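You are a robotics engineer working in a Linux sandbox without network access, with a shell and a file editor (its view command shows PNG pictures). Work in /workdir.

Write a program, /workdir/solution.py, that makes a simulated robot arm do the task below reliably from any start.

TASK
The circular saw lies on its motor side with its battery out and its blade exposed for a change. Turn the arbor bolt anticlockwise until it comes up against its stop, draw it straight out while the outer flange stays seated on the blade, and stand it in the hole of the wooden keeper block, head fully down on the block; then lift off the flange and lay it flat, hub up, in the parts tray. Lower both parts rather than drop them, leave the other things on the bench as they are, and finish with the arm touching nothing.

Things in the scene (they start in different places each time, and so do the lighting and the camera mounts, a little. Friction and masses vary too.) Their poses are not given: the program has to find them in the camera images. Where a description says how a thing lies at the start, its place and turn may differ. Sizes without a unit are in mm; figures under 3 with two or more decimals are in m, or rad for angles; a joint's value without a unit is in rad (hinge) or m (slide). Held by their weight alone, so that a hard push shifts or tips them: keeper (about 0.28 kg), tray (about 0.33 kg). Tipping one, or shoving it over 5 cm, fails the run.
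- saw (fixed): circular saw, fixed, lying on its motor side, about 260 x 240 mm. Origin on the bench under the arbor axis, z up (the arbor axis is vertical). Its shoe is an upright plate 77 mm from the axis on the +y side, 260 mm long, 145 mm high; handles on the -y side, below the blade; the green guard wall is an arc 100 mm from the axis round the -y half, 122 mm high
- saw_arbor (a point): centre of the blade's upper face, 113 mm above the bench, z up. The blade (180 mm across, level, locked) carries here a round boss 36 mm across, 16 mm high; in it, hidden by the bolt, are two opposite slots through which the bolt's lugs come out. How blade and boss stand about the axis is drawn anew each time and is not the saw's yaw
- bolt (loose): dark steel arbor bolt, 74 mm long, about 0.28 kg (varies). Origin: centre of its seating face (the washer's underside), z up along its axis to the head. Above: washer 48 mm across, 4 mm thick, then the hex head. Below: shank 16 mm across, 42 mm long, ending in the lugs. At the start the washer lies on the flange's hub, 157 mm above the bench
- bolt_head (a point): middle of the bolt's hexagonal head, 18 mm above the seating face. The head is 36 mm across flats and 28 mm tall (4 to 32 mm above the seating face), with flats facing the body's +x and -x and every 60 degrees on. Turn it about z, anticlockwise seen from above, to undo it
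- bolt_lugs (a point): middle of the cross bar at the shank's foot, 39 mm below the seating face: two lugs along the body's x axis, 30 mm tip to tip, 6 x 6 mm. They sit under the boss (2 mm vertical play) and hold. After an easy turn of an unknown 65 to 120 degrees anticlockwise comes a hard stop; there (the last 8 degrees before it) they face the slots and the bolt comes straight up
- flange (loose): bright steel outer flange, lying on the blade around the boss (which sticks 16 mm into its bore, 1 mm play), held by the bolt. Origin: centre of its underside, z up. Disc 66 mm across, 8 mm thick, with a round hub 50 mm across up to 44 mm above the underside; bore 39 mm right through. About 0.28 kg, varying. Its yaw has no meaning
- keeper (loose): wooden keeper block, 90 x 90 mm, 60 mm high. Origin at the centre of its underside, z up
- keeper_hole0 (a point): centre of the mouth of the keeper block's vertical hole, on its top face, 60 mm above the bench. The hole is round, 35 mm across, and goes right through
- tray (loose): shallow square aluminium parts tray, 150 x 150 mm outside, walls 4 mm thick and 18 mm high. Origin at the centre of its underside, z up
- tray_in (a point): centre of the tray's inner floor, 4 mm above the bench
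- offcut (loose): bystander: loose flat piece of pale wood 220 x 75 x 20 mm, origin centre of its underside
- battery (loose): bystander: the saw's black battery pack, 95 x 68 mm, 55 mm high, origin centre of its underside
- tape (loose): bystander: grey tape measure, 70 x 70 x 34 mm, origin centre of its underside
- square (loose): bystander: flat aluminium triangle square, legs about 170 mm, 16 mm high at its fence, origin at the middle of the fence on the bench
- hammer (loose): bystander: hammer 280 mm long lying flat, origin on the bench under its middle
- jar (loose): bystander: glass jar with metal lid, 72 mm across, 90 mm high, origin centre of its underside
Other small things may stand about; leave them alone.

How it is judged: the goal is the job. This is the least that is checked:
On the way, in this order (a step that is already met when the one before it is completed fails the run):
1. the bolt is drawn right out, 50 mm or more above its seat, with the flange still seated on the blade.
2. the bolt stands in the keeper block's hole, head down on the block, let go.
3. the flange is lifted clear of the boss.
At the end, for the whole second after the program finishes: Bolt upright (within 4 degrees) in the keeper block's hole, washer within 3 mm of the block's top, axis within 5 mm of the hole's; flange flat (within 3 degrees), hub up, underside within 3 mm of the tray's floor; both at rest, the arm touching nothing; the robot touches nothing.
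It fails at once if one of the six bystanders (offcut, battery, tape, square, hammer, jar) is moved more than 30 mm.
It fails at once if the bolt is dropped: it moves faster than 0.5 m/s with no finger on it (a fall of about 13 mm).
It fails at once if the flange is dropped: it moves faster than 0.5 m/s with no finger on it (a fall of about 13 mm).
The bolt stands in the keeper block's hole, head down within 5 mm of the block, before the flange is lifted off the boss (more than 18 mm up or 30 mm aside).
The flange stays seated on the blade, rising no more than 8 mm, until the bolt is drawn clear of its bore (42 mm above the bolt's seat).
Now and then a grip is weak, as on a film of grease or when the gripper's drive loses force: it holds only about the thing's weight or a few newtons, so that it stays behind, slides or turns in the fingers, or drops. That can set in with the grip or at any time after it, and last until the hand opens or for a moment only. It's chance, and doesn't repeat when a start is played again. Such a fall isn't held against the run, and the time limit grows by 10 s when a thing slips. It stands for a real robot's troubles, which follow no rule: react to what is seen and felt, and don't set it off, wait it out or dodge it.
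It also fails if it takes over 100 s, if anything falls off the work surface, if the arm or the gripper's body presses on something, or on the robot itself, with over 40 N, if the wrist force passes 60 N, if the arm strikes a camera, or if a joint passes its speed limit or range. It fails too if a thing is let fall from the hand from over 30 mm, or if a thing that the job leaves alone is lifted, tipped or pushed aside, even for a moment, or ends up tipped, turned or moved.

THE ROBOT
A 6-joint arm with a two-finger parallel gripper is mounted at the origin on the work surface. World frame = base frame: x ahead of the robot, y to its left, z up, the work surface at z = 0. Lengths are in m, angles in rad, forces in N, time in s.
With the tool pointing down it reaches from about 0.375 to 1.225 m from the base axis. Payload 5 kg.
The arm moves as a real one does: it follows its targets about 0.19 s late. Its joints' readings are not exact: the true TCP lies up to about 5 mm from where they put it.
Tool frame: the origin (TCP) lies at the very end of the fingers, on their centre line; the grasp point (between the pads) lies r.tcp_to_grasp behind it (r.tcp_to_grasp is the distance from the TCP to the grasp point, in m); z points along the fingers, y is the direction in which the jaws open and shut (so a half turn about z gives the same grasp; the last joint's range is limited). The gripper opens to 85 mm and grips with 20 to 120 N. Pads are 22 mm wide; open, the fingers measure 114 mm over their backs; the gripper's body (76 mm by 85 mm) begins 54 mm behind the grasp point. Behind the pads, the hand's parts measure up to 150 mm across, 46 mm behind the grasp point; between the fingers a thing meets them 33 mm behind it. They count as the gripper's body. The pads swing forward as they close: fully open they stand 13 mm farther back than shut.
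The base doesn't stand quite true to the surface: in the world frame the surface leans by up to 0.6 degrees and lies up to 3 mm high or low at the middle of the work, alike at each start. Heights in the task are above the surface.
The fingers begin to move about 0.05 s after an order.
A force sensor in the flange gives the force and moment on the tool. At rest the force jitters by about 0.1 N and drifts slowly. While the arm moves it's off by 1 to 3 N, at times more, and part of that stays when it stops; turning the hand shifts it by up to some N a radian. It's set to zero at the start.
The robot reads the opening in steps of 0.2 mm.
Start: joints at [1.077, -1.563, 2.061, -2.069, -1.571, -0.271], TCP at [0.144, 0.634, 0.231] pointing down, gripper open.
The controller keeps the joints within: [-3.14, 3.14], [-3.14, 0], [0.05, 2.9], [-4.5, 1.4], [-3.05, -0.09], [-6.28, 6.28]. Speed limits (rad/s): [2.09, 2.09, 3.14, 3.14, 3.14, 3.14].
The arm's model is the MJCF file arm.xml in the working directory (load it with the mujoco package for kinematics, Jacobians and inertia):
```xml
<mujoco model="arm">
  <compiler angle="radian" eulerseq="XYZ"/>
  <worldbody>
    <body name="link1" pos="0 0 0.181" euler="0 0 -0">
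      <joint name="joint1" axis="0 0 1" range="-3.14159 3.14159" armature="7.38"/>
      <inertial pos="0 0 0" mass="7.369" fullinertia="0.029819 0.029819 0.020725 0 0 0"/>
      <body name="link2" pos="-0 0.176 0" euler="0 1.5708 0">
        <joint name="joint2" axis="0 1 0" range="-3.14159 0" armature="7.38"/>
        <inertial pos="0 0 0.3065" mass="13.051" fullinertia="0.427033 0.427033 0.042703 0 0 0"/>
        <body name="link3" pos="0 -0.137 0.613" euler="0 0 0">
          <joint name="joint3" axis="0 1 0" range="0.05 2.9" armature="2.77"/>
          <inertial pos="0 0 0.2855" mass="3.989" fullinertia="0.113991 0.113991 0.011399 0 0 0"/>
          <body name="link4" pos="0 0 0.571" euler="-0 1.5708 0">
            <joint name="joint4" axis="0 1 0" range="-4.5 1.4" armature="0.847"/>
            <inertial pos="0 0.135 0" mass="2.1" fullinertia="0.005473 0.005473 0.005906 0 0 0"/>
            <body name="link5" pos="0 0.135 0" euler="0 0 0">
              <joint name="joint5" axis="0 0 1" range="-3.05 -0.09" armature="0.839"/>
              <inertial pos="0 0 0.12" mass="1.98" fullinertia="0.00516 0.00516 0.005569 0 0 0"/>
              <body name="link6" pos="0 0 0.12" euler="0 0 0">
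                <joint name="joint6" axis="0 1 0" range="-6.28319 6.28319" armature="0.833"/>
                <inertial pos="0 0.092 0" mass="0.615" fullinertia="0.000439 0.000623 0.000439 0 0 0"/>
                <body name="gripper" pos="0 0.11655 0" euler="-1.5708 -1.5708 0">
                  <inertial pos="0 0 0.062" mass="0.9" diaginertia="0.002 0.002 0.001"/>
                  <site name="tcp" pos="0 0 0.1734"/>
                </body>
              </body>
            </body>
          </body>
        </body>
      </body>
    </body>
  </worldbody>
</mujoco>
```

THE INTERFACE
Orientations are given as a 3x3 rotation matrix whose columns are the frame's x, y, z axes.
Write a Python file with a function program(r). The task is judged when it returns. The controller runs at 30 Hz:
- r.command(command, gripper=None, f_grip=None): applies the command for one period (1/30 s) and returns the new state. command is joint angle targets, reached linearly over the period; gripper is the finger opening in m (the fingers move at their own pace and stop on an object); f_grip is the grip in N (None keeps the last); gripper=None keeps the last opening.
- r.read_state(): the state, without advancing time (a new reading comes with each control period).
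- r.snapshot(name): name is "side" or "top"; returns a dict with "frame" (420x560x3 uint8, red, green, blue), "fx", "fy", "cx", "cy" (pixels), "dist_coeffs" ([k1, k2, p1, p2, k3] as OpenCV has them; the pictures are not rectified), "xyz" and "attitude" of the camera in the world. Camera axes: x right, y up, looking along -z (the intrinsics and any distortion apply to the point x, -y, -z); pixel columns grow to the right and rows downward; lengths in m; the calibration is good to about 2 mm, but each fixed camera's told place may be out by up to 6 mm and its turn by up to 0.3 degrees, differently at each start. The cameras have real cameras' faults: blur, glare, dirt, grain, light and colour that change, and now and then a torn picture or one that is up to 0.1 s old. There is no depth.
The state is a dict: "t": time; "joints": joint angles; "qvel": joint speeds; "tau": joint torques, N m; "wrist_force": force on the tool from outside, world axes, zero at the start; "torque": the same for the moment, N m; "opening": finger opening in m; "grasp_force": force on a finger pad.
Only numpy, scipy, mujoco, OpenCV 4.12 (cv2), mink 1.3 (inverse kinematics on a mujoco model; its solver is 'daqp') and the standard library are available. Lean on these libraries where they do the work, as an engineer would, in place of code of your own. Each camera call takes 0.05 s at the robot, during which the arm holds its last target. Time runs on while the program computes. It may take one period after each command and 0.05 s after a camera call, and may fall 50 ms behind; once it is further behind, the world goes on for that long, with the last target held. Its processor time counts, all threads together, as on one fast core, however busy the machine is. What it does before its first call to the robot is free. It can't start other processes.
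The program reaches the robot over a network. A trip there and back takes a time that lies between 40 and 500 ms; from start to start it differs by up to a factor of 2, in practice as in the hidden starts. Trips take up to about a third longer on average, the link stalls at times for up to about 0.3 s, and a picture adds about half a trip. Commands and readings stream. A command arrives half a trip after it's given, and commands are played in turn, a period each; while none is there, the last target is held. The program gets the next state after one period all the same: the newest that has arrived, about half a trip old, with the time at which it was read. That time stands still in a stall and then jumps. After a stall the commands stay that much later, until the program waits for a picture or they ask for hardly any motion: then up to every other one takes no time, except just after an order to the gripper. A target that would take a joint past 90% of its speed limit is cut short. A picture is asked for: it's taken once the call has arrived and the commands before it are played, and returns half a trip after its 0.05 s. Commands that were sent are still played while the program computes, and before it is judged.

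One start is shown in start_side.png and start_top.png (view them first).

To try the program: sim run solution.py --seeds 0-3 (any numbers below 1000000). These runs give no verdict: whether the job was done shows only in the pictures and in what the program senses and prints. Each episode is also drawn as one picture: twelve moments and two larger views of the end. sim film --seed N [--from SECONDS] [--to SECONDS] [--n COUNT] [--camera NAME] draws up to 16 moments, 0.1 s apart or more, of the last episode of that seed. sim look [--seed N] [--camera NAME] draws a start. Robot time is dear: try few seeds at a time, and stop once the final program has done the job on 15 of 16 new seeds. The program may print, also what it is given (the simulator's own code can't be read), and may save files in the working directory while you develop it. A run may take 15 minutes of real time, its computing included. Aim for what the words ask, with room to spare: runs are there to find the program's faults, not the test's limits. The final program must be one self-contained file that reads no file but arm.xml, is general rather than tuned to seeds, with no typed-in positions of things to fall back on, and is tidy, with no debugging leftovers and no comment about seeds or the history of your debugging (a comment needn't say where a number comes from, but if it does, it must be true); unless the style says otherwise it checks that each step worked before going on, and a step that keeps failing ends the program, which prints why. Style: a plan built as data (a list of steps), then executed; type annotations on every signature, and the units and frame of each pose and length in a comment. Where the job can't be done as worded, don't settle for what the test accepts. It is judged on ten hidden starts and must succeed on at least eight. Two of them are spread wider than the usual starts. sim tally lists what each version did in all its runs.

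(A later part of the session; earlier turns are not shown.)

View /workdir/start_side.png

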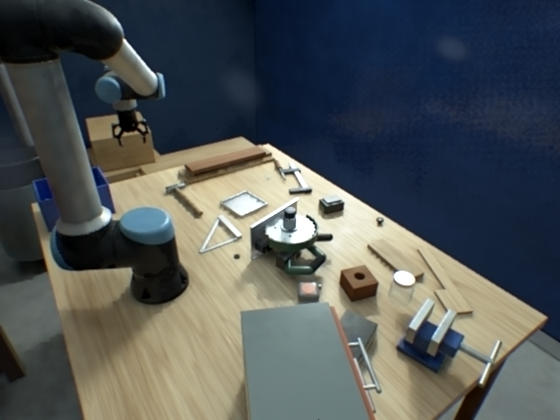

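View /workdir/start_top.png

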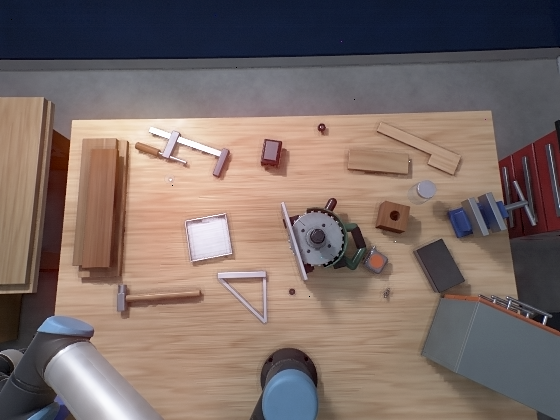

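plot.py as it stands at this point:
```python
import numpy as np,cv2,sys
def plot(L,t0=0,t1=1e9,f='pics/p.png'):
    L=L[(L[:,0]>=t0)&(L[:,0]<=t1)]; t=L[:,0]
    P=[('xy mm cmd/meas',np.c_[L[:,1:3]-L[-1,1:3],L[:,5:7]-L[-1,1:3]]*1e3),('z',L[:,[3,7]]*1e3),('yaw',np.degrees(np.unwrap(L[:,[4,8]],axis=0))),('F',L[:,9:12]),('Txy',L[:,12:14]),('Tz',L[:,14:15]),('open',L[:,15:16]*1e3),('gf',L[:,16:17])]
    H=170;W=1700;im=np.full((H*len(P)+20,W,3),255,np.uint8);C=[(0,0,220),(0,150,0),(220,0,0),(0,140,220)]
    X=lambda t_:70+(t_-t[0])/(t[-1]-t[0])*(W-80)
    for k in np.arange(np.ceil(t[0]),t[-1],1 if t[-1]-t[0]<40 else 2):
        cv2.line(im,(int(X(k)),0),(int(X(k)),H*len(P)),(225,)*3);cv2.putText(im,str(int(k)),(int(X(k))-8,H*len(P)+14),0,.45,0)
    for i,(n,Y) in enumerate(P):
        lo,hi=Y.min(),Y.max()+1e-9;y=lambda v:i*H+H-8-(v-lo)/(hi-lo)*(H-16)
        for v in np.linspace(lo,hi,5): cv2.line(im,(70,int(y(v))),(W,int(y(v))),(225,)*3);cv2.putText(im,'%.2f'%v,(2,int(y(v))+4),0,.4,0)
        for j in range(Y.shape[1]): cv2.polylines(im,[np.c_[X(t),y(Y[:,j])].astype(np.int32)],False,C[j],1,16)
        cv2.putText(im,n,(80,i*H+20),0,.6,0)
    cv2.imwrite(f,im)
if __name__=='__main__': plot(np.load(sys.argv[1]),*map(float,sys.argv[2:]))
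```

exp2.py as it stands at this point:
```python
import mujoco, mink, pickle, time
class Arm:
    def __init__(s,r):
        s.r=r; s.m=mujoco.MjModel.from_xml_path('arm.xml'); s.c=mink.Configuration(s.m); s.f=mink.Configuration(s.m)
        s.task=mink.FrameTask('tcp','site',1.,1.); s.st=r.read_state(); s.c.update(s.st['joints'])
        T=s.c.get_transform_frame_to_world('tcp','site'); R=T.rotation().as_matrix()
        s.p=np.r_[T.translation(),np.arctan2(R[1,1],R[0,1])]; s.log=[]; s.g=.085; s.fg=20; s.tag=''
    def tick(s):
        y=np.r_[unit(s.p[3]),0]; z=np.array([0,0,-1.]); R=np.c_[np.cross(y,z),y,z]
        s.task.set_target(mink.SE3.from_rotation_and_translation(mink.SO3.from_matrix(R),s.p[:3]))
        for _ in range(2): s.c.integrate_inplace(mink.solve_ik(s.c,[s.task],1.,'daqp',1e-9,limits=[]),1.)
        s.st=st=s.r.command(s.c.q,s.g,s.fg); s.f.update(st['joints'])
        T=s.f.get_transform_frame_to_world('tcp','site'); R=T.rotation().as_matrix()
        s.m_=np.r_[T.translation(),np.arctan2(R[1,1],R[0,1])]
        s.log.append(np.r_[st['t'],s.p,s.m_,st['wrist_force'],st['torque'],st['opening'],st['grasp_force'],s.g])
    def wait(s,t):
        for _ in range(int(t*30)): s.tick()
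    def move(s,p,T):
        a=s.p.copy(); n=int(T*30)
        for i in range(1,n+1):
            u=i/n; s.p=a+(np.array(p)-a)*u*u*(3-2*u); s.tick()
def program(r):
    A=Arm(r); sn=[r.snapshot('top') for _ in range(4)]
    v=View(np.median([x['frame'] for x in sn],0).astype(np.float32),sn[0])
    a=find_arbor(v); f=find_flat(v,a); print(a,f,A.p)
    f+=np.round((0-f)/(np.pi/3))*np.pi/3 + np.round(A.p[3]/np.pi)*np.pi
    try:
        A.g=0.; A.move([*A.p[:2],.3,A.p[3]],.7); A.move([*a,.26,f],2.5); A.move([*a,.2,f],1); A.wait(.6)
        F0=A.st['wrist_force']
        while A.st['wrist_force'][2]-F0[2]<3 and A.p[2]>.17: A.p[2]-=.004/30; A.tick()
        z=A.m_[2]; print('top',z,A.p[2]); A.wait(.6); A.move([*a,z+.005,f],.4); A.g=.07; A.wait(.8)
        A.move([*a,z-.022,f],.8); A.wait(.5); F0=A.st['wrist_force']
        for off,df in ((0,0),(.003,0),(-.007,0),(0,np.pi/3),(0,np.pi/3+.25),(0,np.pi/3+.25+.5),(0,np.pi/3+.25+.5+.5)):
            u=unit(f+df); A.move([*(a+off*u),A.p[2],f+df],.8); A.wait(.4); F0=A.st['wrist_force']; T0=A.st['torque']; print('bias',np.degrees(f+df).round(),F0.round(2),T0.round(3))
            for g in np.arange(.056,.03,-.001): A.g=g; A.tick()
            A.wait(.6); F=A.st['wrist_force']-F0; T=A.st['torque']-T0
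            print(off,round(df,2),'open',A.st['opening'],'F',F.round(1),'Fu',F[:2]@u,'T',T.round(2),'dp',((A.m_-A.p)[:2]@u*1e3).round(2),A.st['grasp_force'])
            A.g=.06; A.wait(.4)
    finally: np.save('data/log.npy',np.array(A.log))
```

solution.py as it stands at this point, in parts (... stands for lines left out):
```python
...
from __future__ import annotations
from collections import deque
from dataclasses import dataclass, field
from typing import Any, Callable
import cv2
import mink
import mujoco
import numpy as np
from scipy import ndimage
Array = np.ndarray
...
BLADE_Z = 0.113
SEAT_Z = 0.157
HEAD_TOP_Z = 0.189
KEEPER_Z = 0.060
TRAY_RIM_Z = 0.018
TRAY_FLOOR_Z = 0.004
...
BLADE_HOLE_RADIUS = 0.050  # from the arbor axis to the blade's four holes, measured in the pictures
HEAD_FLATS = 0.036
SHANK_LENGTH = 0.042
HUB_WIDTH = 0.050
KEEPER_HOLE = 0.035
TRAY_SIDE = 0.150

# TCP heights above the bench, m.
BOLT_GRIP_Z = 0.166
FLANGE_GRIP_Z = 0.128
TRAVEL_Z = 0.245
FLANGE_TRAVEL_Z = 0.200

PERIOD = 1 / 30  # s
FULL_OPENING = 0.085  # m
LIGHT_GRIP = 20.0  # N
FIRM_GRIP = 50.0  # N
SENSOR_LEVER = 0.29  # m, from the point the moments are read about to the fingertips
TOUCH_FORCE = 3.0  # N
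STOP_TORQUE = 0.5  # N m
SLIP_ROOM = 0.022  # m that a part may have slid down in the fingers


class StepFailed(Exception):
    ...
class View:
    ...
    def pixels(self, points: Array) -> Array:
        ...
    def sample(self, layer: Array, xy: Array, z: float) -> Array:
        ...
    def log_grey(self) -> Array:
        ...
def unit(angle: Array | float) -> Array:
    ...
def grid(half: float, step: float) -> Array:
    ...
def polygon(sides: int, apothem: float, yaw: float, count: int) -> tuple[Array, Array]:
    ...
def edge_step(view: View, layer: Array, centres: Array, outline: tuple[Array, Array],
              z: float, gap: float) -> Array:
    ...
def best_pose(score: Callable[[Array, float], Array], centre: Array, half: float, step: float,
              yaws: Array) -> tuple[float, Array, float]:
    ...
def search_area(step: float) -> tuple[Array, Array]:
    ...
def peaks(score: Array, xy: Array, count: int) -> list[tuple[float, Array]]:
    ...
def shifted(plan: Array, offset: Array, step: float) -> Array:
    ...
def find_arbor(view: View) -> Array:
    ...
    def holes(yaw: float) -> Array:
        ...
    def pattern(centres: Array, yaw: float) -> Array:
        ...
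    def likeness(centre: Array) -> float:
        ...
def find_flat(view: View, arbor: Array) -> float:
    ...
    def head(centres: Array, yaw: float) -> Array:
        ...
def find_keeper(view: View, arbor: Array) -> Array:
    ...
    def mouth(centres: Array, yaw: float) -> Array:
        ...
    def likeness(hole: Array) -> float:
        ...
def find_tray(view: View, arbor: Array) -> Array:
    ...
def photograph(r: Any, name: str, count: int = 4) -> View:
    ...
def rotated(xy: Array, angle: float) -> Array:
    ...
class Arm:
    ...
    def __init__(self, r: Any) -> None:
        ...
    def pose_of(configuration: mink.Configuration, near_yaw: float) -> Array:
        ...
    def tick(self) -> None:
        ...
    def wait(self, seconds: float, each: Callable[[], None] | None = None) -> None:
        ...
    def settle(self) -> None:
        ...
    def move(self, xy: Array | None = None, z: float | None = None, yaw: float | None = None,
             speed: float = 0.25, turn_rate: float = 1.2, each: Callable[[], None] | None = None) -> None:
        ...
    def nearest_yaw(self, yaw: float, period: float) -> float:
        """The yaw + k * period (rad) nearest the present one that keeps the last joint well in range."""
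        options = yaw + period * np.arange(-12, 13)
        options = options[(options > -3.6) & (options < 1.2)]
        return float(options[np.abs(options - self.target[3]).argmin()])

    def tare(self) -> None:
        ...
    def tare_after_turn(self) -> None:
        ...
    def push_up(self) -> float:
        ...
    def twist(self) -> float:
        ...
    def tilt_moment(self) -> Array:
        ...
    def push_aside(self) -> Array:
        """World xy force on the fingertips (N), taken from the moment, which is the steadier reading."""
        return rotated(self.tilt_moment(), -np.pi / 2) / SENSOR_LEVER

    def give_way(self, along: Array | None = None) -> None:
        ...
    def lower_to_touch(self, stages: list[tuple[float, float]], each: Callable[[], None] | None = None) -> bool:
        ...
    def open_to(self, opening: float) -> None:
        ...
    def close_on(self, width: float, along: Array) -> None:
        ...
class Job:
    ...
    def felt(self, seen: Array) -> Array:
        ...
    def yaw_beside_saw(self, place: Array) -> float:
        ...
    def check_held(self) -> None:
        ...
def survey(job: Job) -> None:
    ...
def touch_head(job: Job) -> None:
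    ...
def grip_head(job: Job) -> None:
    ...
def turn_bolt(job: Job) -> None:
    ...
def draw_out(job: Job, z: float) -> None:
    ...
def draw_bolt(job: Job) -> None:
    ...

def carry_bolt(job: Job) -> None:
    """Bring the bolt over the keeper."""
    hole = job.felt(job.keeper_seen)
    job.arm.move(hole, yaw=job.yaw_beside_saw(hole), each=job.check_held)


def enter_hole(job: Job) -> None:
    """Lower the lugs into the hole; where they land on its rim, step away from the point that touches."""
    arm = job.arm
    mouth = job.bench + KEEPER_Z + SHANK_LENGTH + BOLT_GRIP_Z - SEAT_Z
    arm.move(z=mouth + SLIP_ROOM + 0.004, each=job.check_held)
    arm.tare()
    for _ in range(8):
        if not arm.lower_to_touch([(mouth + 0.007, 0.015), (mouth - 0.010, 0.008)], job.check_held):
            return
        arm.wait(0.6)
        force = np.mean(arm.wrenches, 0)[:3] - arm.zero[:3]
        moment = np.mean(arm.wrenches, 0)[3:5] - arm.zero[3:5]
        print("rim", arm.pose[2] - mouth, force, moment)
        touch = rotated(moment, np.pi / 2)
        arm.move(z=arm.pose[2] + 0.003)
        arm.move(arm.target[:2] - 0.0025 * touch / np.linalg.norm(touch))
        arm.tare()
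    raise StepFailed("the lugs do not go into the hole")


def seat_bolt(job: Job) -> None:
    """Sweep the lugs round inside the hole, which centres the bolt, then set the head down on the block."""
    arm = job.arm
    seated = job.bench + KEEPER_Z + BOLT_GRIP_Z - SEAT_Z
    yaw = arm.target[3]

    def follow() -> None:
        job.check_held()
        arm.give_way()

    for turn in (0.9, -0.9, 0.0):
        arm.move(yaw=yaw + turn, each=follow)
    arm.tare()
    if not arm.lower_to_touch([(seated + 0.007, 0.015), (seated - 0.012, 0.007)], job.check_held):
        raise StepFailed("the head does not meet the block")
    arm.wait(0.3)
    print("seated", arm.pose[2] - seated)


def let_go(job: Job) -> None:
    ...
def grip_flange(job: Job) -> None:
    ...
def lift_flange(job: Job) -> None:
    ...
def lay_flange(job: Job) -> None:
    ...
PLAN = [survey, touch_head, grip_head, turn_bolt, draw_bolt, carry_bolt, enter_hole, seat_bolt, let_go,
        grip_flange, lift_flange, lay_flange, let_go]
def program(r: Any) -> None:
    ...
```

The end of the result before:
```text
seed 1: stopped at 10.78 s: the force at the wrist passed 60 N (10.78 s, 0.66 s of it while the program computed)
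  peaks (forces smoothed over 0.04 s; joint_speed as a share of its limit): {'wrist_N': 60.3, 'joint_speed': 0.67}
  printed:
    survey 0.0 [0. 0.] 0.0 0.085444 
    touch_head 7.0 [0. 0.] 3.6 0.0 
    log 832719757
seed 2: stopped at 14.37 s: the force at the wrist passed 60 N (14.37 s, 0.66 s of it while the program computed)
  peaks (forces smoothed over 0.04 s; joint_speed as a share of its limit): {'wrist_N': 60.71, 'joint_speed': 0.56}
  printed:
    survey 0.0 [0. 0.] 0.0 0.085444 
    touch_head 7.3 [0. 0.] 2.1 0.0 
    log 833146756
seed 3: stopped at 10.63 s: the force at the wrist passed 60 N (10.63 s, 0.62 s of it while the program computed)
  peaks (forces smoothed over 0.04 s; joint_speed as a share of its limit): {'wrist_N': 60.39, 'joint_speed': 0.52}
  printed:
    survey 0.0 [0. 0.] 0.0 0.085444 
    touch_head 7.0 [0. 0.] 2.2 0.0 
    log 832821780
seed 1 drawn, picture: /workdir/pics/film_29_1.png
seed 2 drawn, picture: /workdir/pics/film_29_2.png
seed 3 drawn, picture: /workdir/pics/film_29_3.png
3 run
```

```bash
cd /workdir; python - <<'E'
import numpy as np
L=np.load('data/log.npy'); m=(L[:,0]>11.8)&(L[:,0]<17.5); L=L[m]
print(np.polyfit(L[:,9],-L[:,13],1),np.polyfit(L[:,10],L[:,12],1))
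E
sed -i 's|rotated(self.tilt_moment(), -np.pi / 2)|rotated(self.tilt_moment(), np.pi / 2)|' solution.py; cat solution.py wrap.py > e.py; sim run e.py --seeds 1
```

```text
[0.30982312 0.22535838] [0.3178512  0.06593961]
seed 1: ran (51.09 s, 0.6 s of it while the program computed)
  peaks (forces smoothed over 0.04 s; joint_speed as a share of its limit): {'wrist_N': 23.49, 'joint_speed': 0.67}
  printed:
    survey 0.0 [0. 0.] 0.0 0.085444 
    touch_head 6.9 [0. 0.] 3.6 0.0 
    grip_head 18.3 [ 7.5 -8.3] 3.6 0.034932 
    turn_bolt 24.0 [ 7.9 -9.3] 3.6 0.035096 
    draw_bolt 26.9 [ 7.9 -9.3] 3.6 0.035096 
    carry_bolt 28.2 [ 7.9 -9.3] 3.6 0.035096 
    rim -0.0022702653131330963 [-0.5521642  -0.20873594 -0.20394172] [-0.0451449  -0.03932206]
    rim -0.001216606422759725 [ 0.29296614 -0.17607274  1.20241222] [-0.02504767 -0.0338717 ]
    rim -0.0017526727132222975 [ 0.12986154 -0.1058025   0.2859121 ] [ 0.01050237 -0.00093154]
    rim -0.0025229526630680954 [ 0.11421671 -0.14865856  0.72050457] [0.01154706 0.00042366]
    rim -0.0033486383639762807 [ 0.72095082 -0.09338485  0.85864784] [ 0.02348789 -0.01138189]
    rim -0.004086011953238461 [-0.17401985 -0.11457472 -0.01592762] [-0.00094774 -0.0069862 ]
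    rim -0.0046231549053172005 [ 0.29260105 -0.14194811  0.61826534] [-0.00361719 -0.028479  ]
    rim -0.00504454470227525 [ 0.11483636 -0.24965377  0.43288005] [-0.01414822 -0.03139211]
    FAILED enter_hole the lugs do not go into the hole
    log 841411651
seed 1 drawn, picture: /workdir/pics/film_30_1.png
1 run
```

```bash
cd /workdir; python plot.py data/L841411651.npy 5 29; cp pics/p.png pics/p1.png;  python plot.py data/L841411651.npy 29.5; sim film --seed 1 --from 28 --to 50 --n 4 --camera side
```

View /workdir/pics/p1.png

View /workdir/pics/p.png

View /workdir/pics/film_30_1.png

```text
picture: /workdir/pics/part_0_1.png
```

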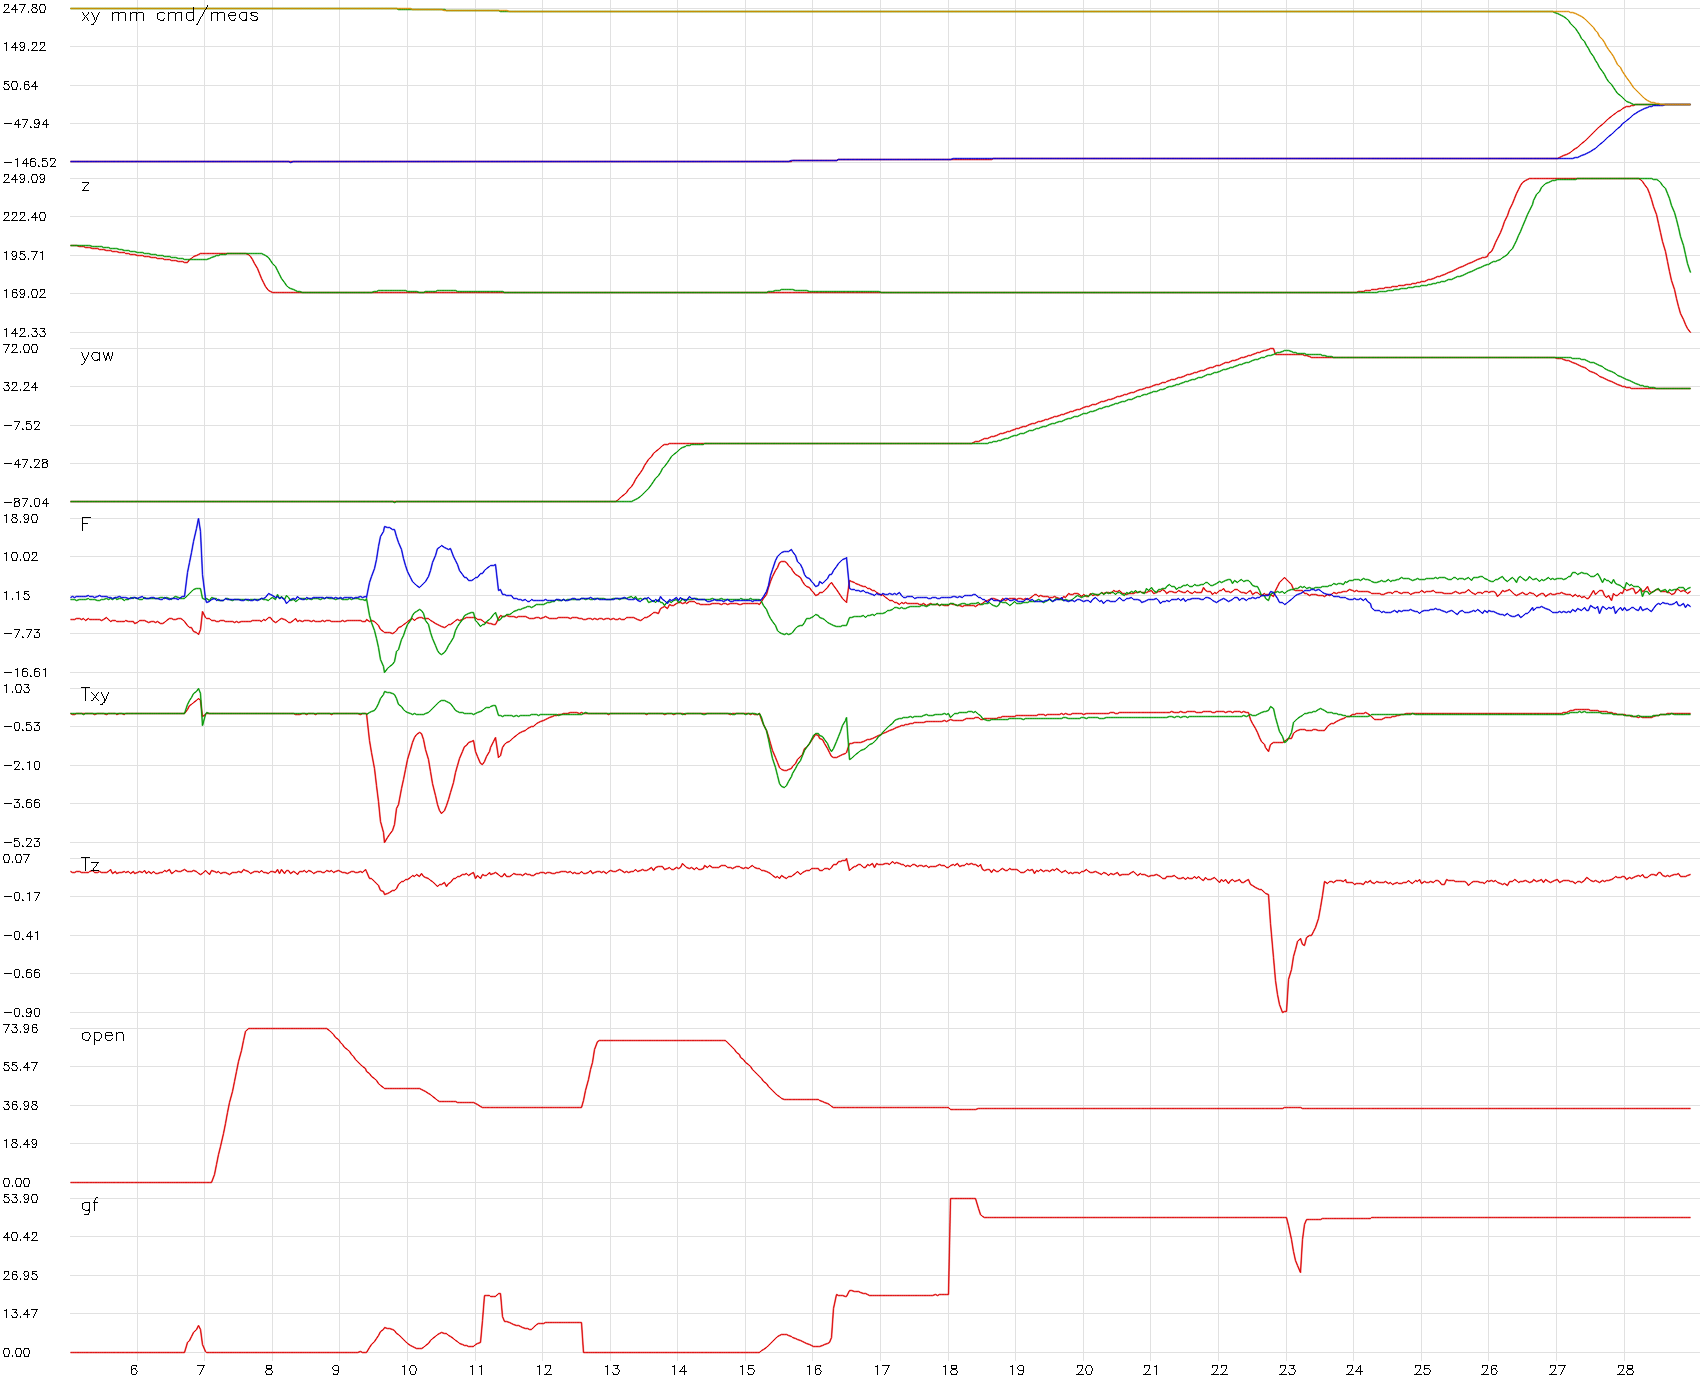

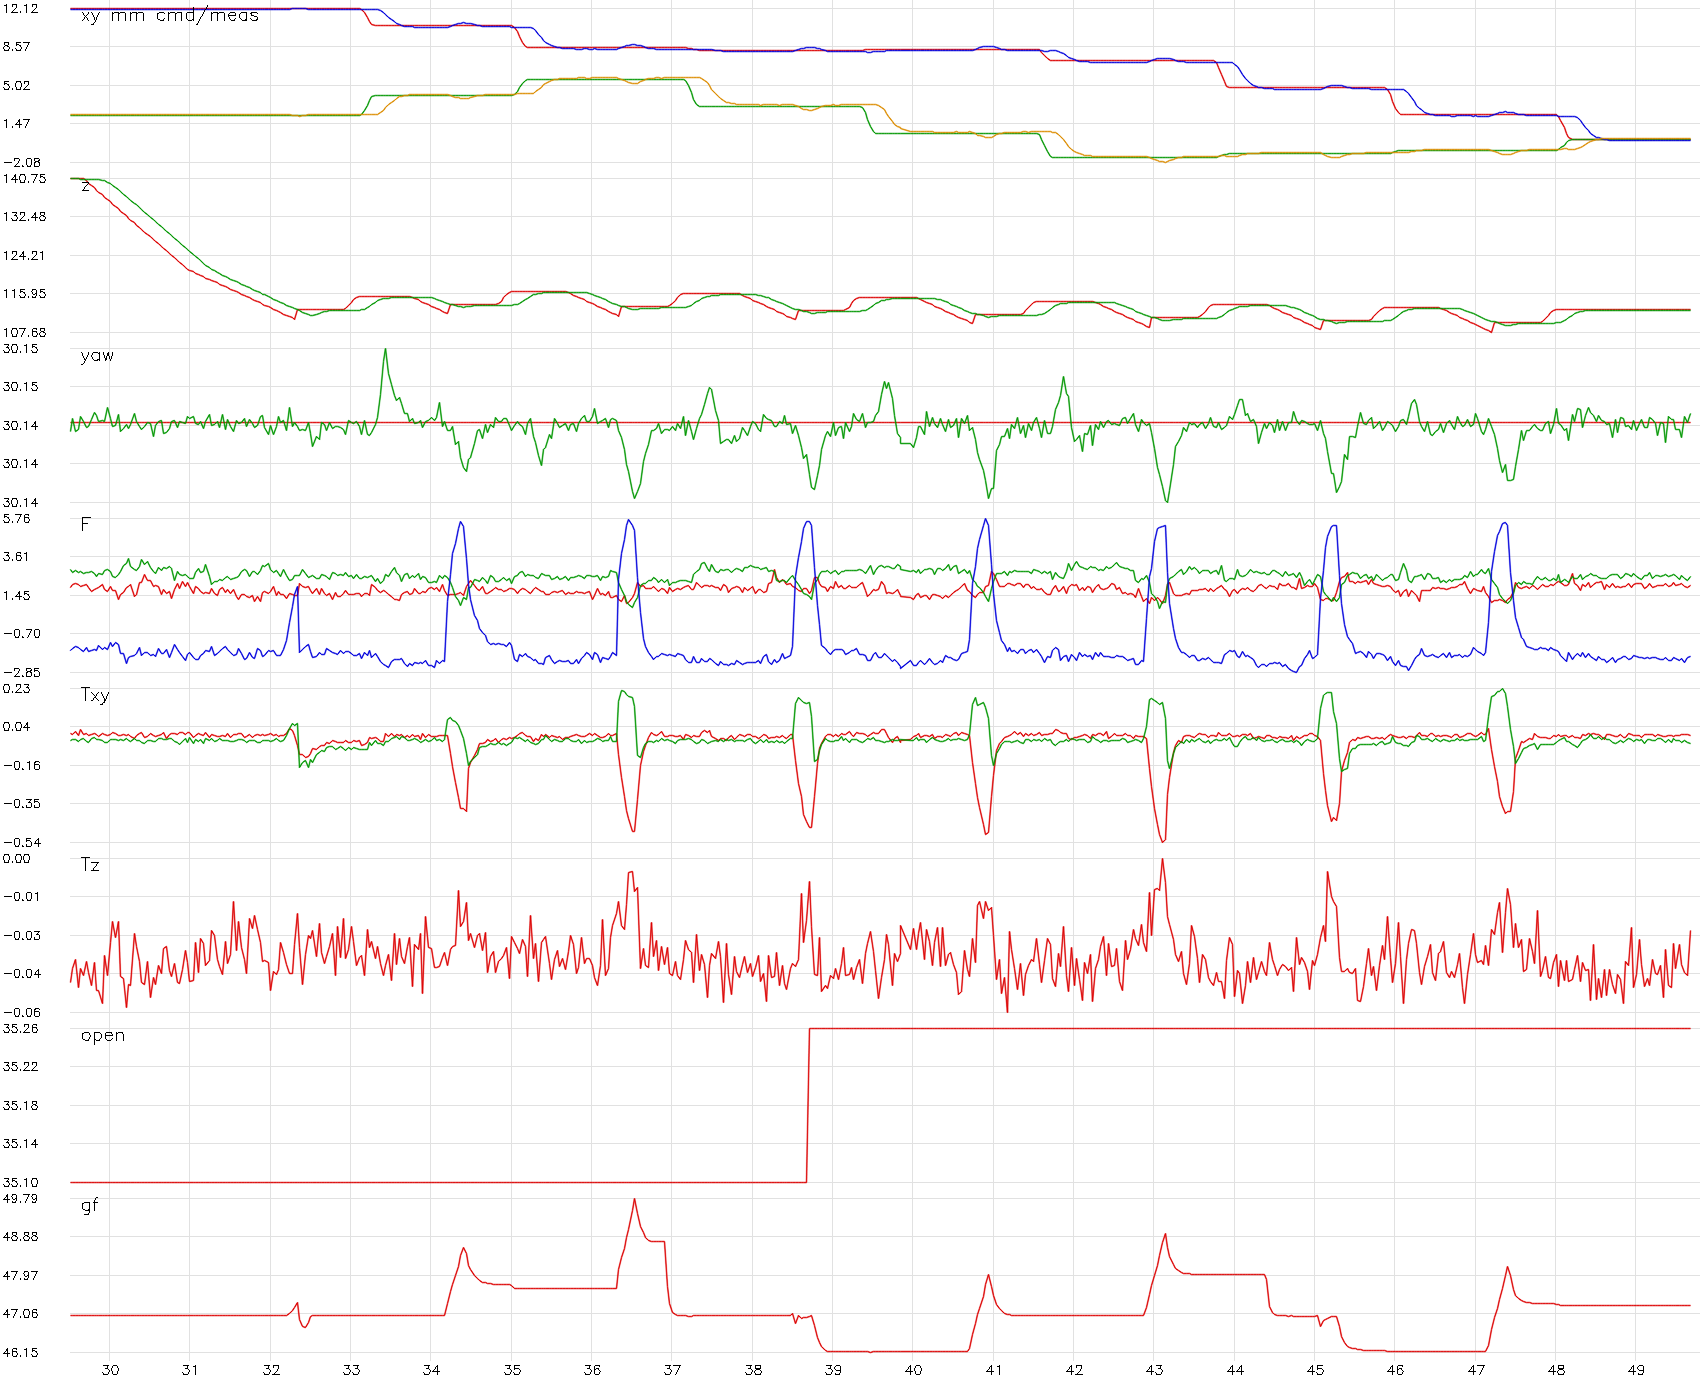

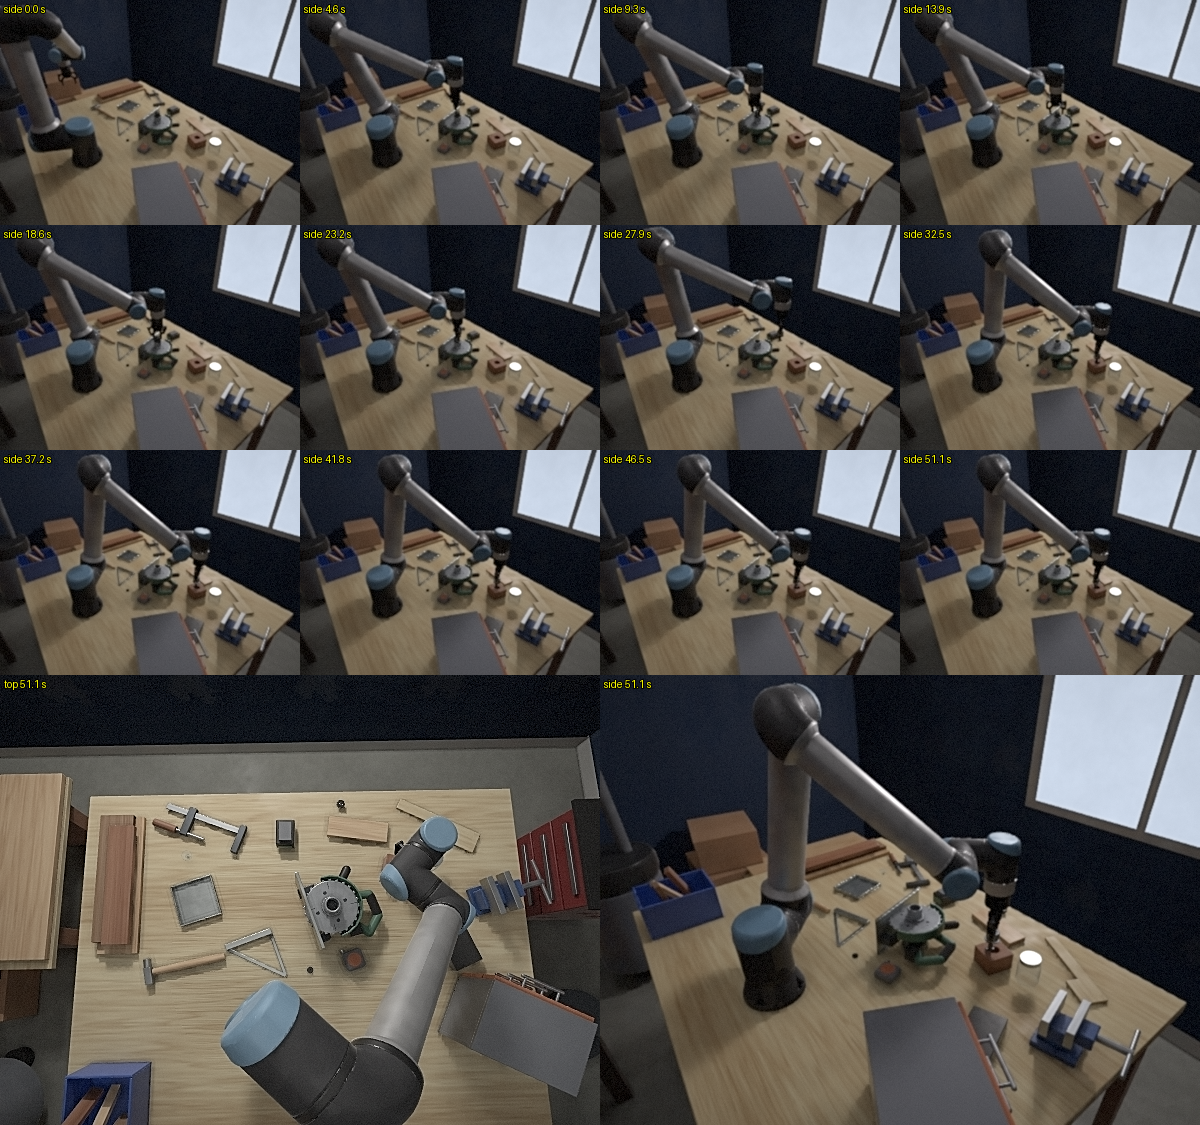

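```bash
cd /workdir; python - <<'E'
import cv2
im=cv2.imread('pics/part_0_1.png'); print(im.shape)
H,W=im.shape[:2]
n=(2,2) if W<2*H else (1,4)
h,w=H//n[0],W//n[1]
T=[im[i*h:(i+1)*h,j*w:(j+1)*w] for i in range(n[0]) for j in range(n[1])]
import numpy as np
cv2.imwrite('pics/o.png',np.hstack([cv2.resize(cv2.convertScaleAbs(t[int(h*.42):int(h*.7),int(w*.58):int(w*.74)],alpha=2),(440,580),interpolation=cv2.INTER_CUBIC) for t in T]))
E
```

View /workdir/pics/o.png

```text
(900, 1200, 3)
```

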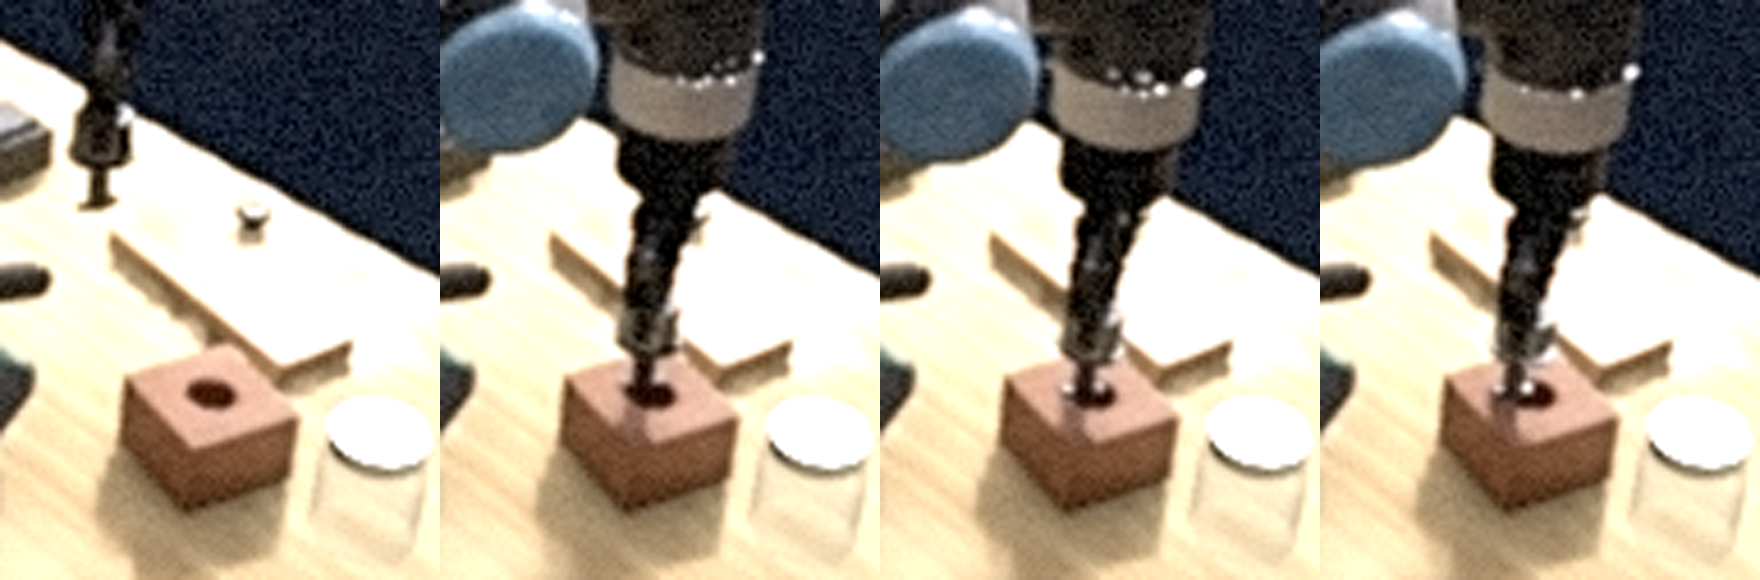

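```bash
cd /workdir; python - <<'E'
s=open('solution.py').read()
s=s.replace("SENSOR_LEVER = 0.29 ","SENSOR_LEVER = 0.31 ")
a=s.index('def enter_hole'); b=s.index('def seat_bolt')
s=s[:a]+'''def enter_hole(job: Job) -> None:
    """Lower the lugs into the hole.

    A lug that lands on the rim is turned along it under light pressure. Its drag is at right angles to
    the side it rests on, so it tells which way to edge over until the lugs drop in.
    """
    arm = job.arm
    mouth = job.bench + KEEPER_Z + SHANK_LENGTH + BOLT_GRIP_Z - SEAT_Z
    inside = mouth - 0.012
    arm.move(z=mouth + SLIP_ROOM + 0.004, each=job.check_held)
    arm.tare()
    if not arm.lower_to_touch([(mouth + 0.007, 0.015), (inside, 0.008)], job.check_held):
        return
    print("rim", arm.pose[2] - mouth)
    start = arm.target[3]
    sense = 1.0 if start < MID_YAW else -1.0
    for _ in range(round(10 / PERIOD)):
        load, drag = arm.push_up(), arm.push_aside()
        arm.target[2] += np.interp(load, [1.0, 2.0, 3.5, 12.0], [-0.005, -0.001, 0.0, 0.002]) * PERIOD
        if load > 1.2:
            arm.target[3] += sense * 0.6 * PERIOD
            arm.target[:2] += 0.002 * PERIOD * rotated(drag, -sense * np.pi / 2) / max(np.linalg.norm(drag), 1.0)
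        if load <= 1.2 or np.linalg.norm(drag) > 4:
            arm.give_way()
        arm.tick()
        job.check_held()
        if arm.target[2] < inside:
            return
        if abs(arm.target[3] - start) > 3.6:
            break
    raise StepFailed("the lugs do not go into the hole")


'''+s[b:]
s=s.replace("options = options[(options > -3.6) & (options < 1.2)]","options = options[np.abs(options - MID_YAW) < 2.4]")
s=s.replace("PERIOD = 1 / 30  # s\n","PERIOD = 1 / 30  # s\nMID_YAW = -1.5  # rad, the yaw at which the last joint is near the middle of its range\n")
s=s.replace('''    yaw = arm.target[3]

    def follow''','''    yaw = job.yaw_beside_saw(arm.target[:2])

    def follow''')
s=s.replace('''    for turn in (0.9, -0.9, 0.0):
        arm.move(yaw=yaw + turn, each=follow)''','''    side = 1.0 if arm.target[3] >= yaw else -1.0
    for turn in (0.9 * side, -0.9 * side, 0.0):
        arm.move(yaw=yaw + turn, each=follow)''')
open('solution.py','w').write(s)
E
cat solution.py wrap.py > e.py; sim run e.py --seeds 1-6
```

```text
seed 1: ran (70.13 s, 0.64 s of it while the program computed)
  peaks (forces smoothed over 0.04 s; joint_speed as a share of its limit): {'wrist_N': 23.99, 'joint_speed': 0.67}
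  printed:
    survey 0.0 [0. 0.] 0.0 0.085444 
    touch_head 7.0 [0. 0.] 3.6 0.0 
    grip_head 23.7 [ 5.3 -7.2] 3.6 0.035096 
    turn_bolt 29.4 [  6.2 -10.4] 3.6 0.035096 
    draw_bolt 32.2 [  6.2 -10.4] 3.6 0.035096 
    carry_bolt 33.5 [  6.2 -10.4] 3.6 0.035096 
    enter_hole 38.6 [  6.2 -10.4] 3.6 0.035096 [0. 0.]
    seated 0.00036743765124122585
    seat_bolt 45.4 [  6.2 -10.4] 3.6 0.035096 [ 0.  -0.2]
    let_go 46.6 [  6.2 -10.4] 3.6 0.055104 
    grip_flange 57.5 [  6.2 -10.4] 3.6 0.0492 
    lift_flange 60.3 [  6.2 -10.4] 3.6 0.049036 
    laid 0.00022264740579398812
    lay_flange 66.7 [  6.2 -10.4] 3.6 0.049036 
    let_go 68.0 [  6.2 -10.4] 3.6 0.069208 
    log 859140120
seed 2: ran (54.88 s, 0.65 s of it while the program computed)
  peaks (forces smoothed over 0.04 s; joint_speed as a share of its limit): {'wrist_N': 26.19, 'joint_speed': 0.58}
  printed:
    survey 0.0 [0. 0.] 0.0 0.085444 
    touch_head 7.3 [0. 0.] 2.1 0.0 
    grip_head 15.0 [-2.2 -1. ] 2.1 0.034932 
    turn_bolt 20.7 [-4.8 -0.1] 2.1 0.034932 
    draw_bolt 23.6 [-4.8 -0.1] 2.1 0.034932 
    carry_bolt 25.3 [-4.8 -0.1] 2.1 0.034932 
    enter_hole 30.4 [-4.8 -0.1] 2.1 0.034932 [0. 0.]
    seated 0.0015767668976249816
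    seat_bolt 37.0 [-4.8 -0.1] 2.1 0.034932 [ 0.2 -0.4]
    let_go 38.2 [-4.8 -0.1] 2.1 0.05494 
    grip_flange 42.8 [-4.8 -0.1] 2.1 0.048216 
    lift_flange 45.5 [-4.8 -0.1] 2.1 0.048216 
    laid 0.0011370498326442463
    lay_flange 51.4 [-4.8 -0.1] 2.1 0.048052 
    let_go 52.8 [-4.8 -0.1] 2.1 0.068224 
    log 857390953
seed 3: ran (53.43 s, 0.66 s of it while the program computed)
  peaks (forces smoothed over 0.04 s; joint_speed as a share of its limit): {'wrist_N': 20.46, 'joint_speed': 0.58}
  printed:
    survey 0.0 [0. 0.] 0.0 0.085444 
    touch_head 7.0 [0. 0.] 2.2 0.0 
    grip_head 15.4 [0.1 2.3] 2.2 0.035096 
    turn_bolt 20.2 [2.2 2.4] 2.2 0.035096 
    draw_bolt 23.1 [2.2 2.4] 2.2 0.035096 
    carry_bolt 24.5 [2.2 2.4] 2.2 0.035096 
    enter_hole 29.6 [2.2 2.4] 2.2 0.035096 [-0.  0.]
    seated 0.002236988096424475
    seat_bolt 36.0 [2.2 2.4] 2.2 0.035096 [-0.  0.]
    let_go 37.2 [2.2 2.4] 2.2 0.055104 
    grip_flange 41.6 [2.2 2.4] 2.2 0.048872 
    lift_flange 44.4 [2.2 2.4] 2.2 0.048708 
    laid 0.0010774903787487827
    lay_flange 50.0 [2.2 2.4] 2.2 0.048708 
    let_go 51.4 [2.2 2.4] 2.2 0.06888 
    log 857275900
seed 4: ran (64.08 s, 0.61 s of it while the program computed)
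  peaks (forces smoothed over 0.04 s; joint_speed as a share of its limit): {'wrist_N': 23.88, 'joint_speed': 0.58}
  printed:
    survey 0.0 [0. 0.] 0.0 0.085444 
    touch_head 7.7 [0. 0.] 2.2 0.0 
    grip_head 21.5 [ 3.6 -0.1] 2.2 0.03608 
    turn_bolt 27.1 [10.4 -1.5] 2.2 0.035916000000000003 
    draw_bolt 30.0 [10.4 -1.5] 2.2 0.035916000000000003 
    carry_bolt 31.5 [10.4 -1.5] 2.2 0.035916000000000003 
    rim 0.002166390020899911
    enter_hole 40.0 [10.4 -1.5] 2.2 0.035916000000000003 [-3.  -0.5]
    seated 0.002614510904888706
    seat_bolt 46.1 [10.4 -1.5] 2.2 0.035916000000000003 [-3.1 -0.8]
    let_go 47.3 [10.4 -1.5] 2.2 0.055924 
    grip_flange 51.5 [10.4 -1.5] 2.2 0.0492 
    lift_flange 54.3 [10.4 -1.5] 2.2 0.047888 
    laid 0.00300758446057571
    lay_flange 60.5 [10.4 -1.5] 2.2 0.047888 
    let_go 62.0 [10.4 -1.5] 2.2 0.069208 
    log 858846469
seed 5: ran (52.3 s, 0.57 s of it while the program computed)
  peaks (forces smoothed over 0.04 s; joint_speed as a share of its limit): {'wrist_N': 16.61, 'joint_speed': 0.58}
  printed:
    survey 0.0 [0. 0.] 0.0 0.085444 
    touch_head 6.5 [0. 0.] 3.4 0.0 
    grip_head 14.7 [3.  0.6] 3.4 0.035096 
    turn_bolt 18.6 [4.3 0.6] 3.4 0.03526 
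    draw_bolt 21.4 [4.3 0.6] 3.4 0.03526 
    carry_bolt 22.6 [4.3 0.6] 3.4 0.03526 
    enter_hole 27.7 [4.3 0.6] 3.4 0.03526 [0. 0.]
    seated -0.0018970189167356044
    seat_bolt 34.5 [4.3 0.6] 3.4 0.03526 [0. 0.]
    let_go 35.8 [4.3 0.6] 3.4 0.055268 
    grip_flange 39.7 [4.3 0.6] 3.4 0.048052 
    lift_flange 42.5 [4.3 0.6] 3.4 0.048052 
    laid 0.00020516088630979923
    lay_flange 48.9 [4.3 0.6] 3.4 0.048052 
    let_go 50.3 [4.3 0.6] 3.4 0.06806 
    log 863634216
seed 6: ran (60.28 s, 0.63 s of it while the program computed)
  peaks (forces smoothed over 0.04 s; joint_speed as a share of its limit): {'wrist_N': 32.65, 'joint_speed': 0.67}
  printed:
    survey 0.0 [0. 0.] 0.0 0.085444 
    touch_head 6.8 [0. 0.] 3.5 0.0 
    grip_head 21.0 [2.1 0.5] 3.5 0.035096 
    turn_bolt 26.6 [6.8 2.3] 3.5 0.034932 
    draw_bolt 29.5 [6.8 2.3] 3.5 0.034932 
    carry_bolt 30.6 [6.8 2.3] 3.5 0.034932 
    enter_hole 35.8 [6.8 2.3] 3.5 0.034932 [0. 0.]
    seated 0.0014142602975837637
    seat_bolt 42.3 [6.8 2.3] 3.5 0.034932 [ 0.1 -0. ]
    let_go 43.5 [6.8 2.3] 3.5 0.05494 
    grip_flange 48.0 [6.8 2.3] 3.5 0.0492 
    lift_flange 50.8 [6.8 2.3] 3.5 0.0492 
    laid -0.0002215594705600593
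    lay_flange 56.8 [6.8 2.3] 3.5 0.0492 
    let_go 58.2 [6.8 2.3] 3.5 0.069208 
    log 863779634
seed 1 drawn, picture: /workdir/pics/film_36_1.png
seed 2 drawn, picture: /workdir/pics/film_36_2.png
seed 3 drawn, picture: /workdir/pics/film_36_3.png
seed 4 drawn, picture: /workdir/pics/film_36_4.png
seed 5 drawn, picture: /workdir/pics/film_36_5.png
seed 6 drawn, picture: /workdir/pics/film_36_6.png
6 run
```

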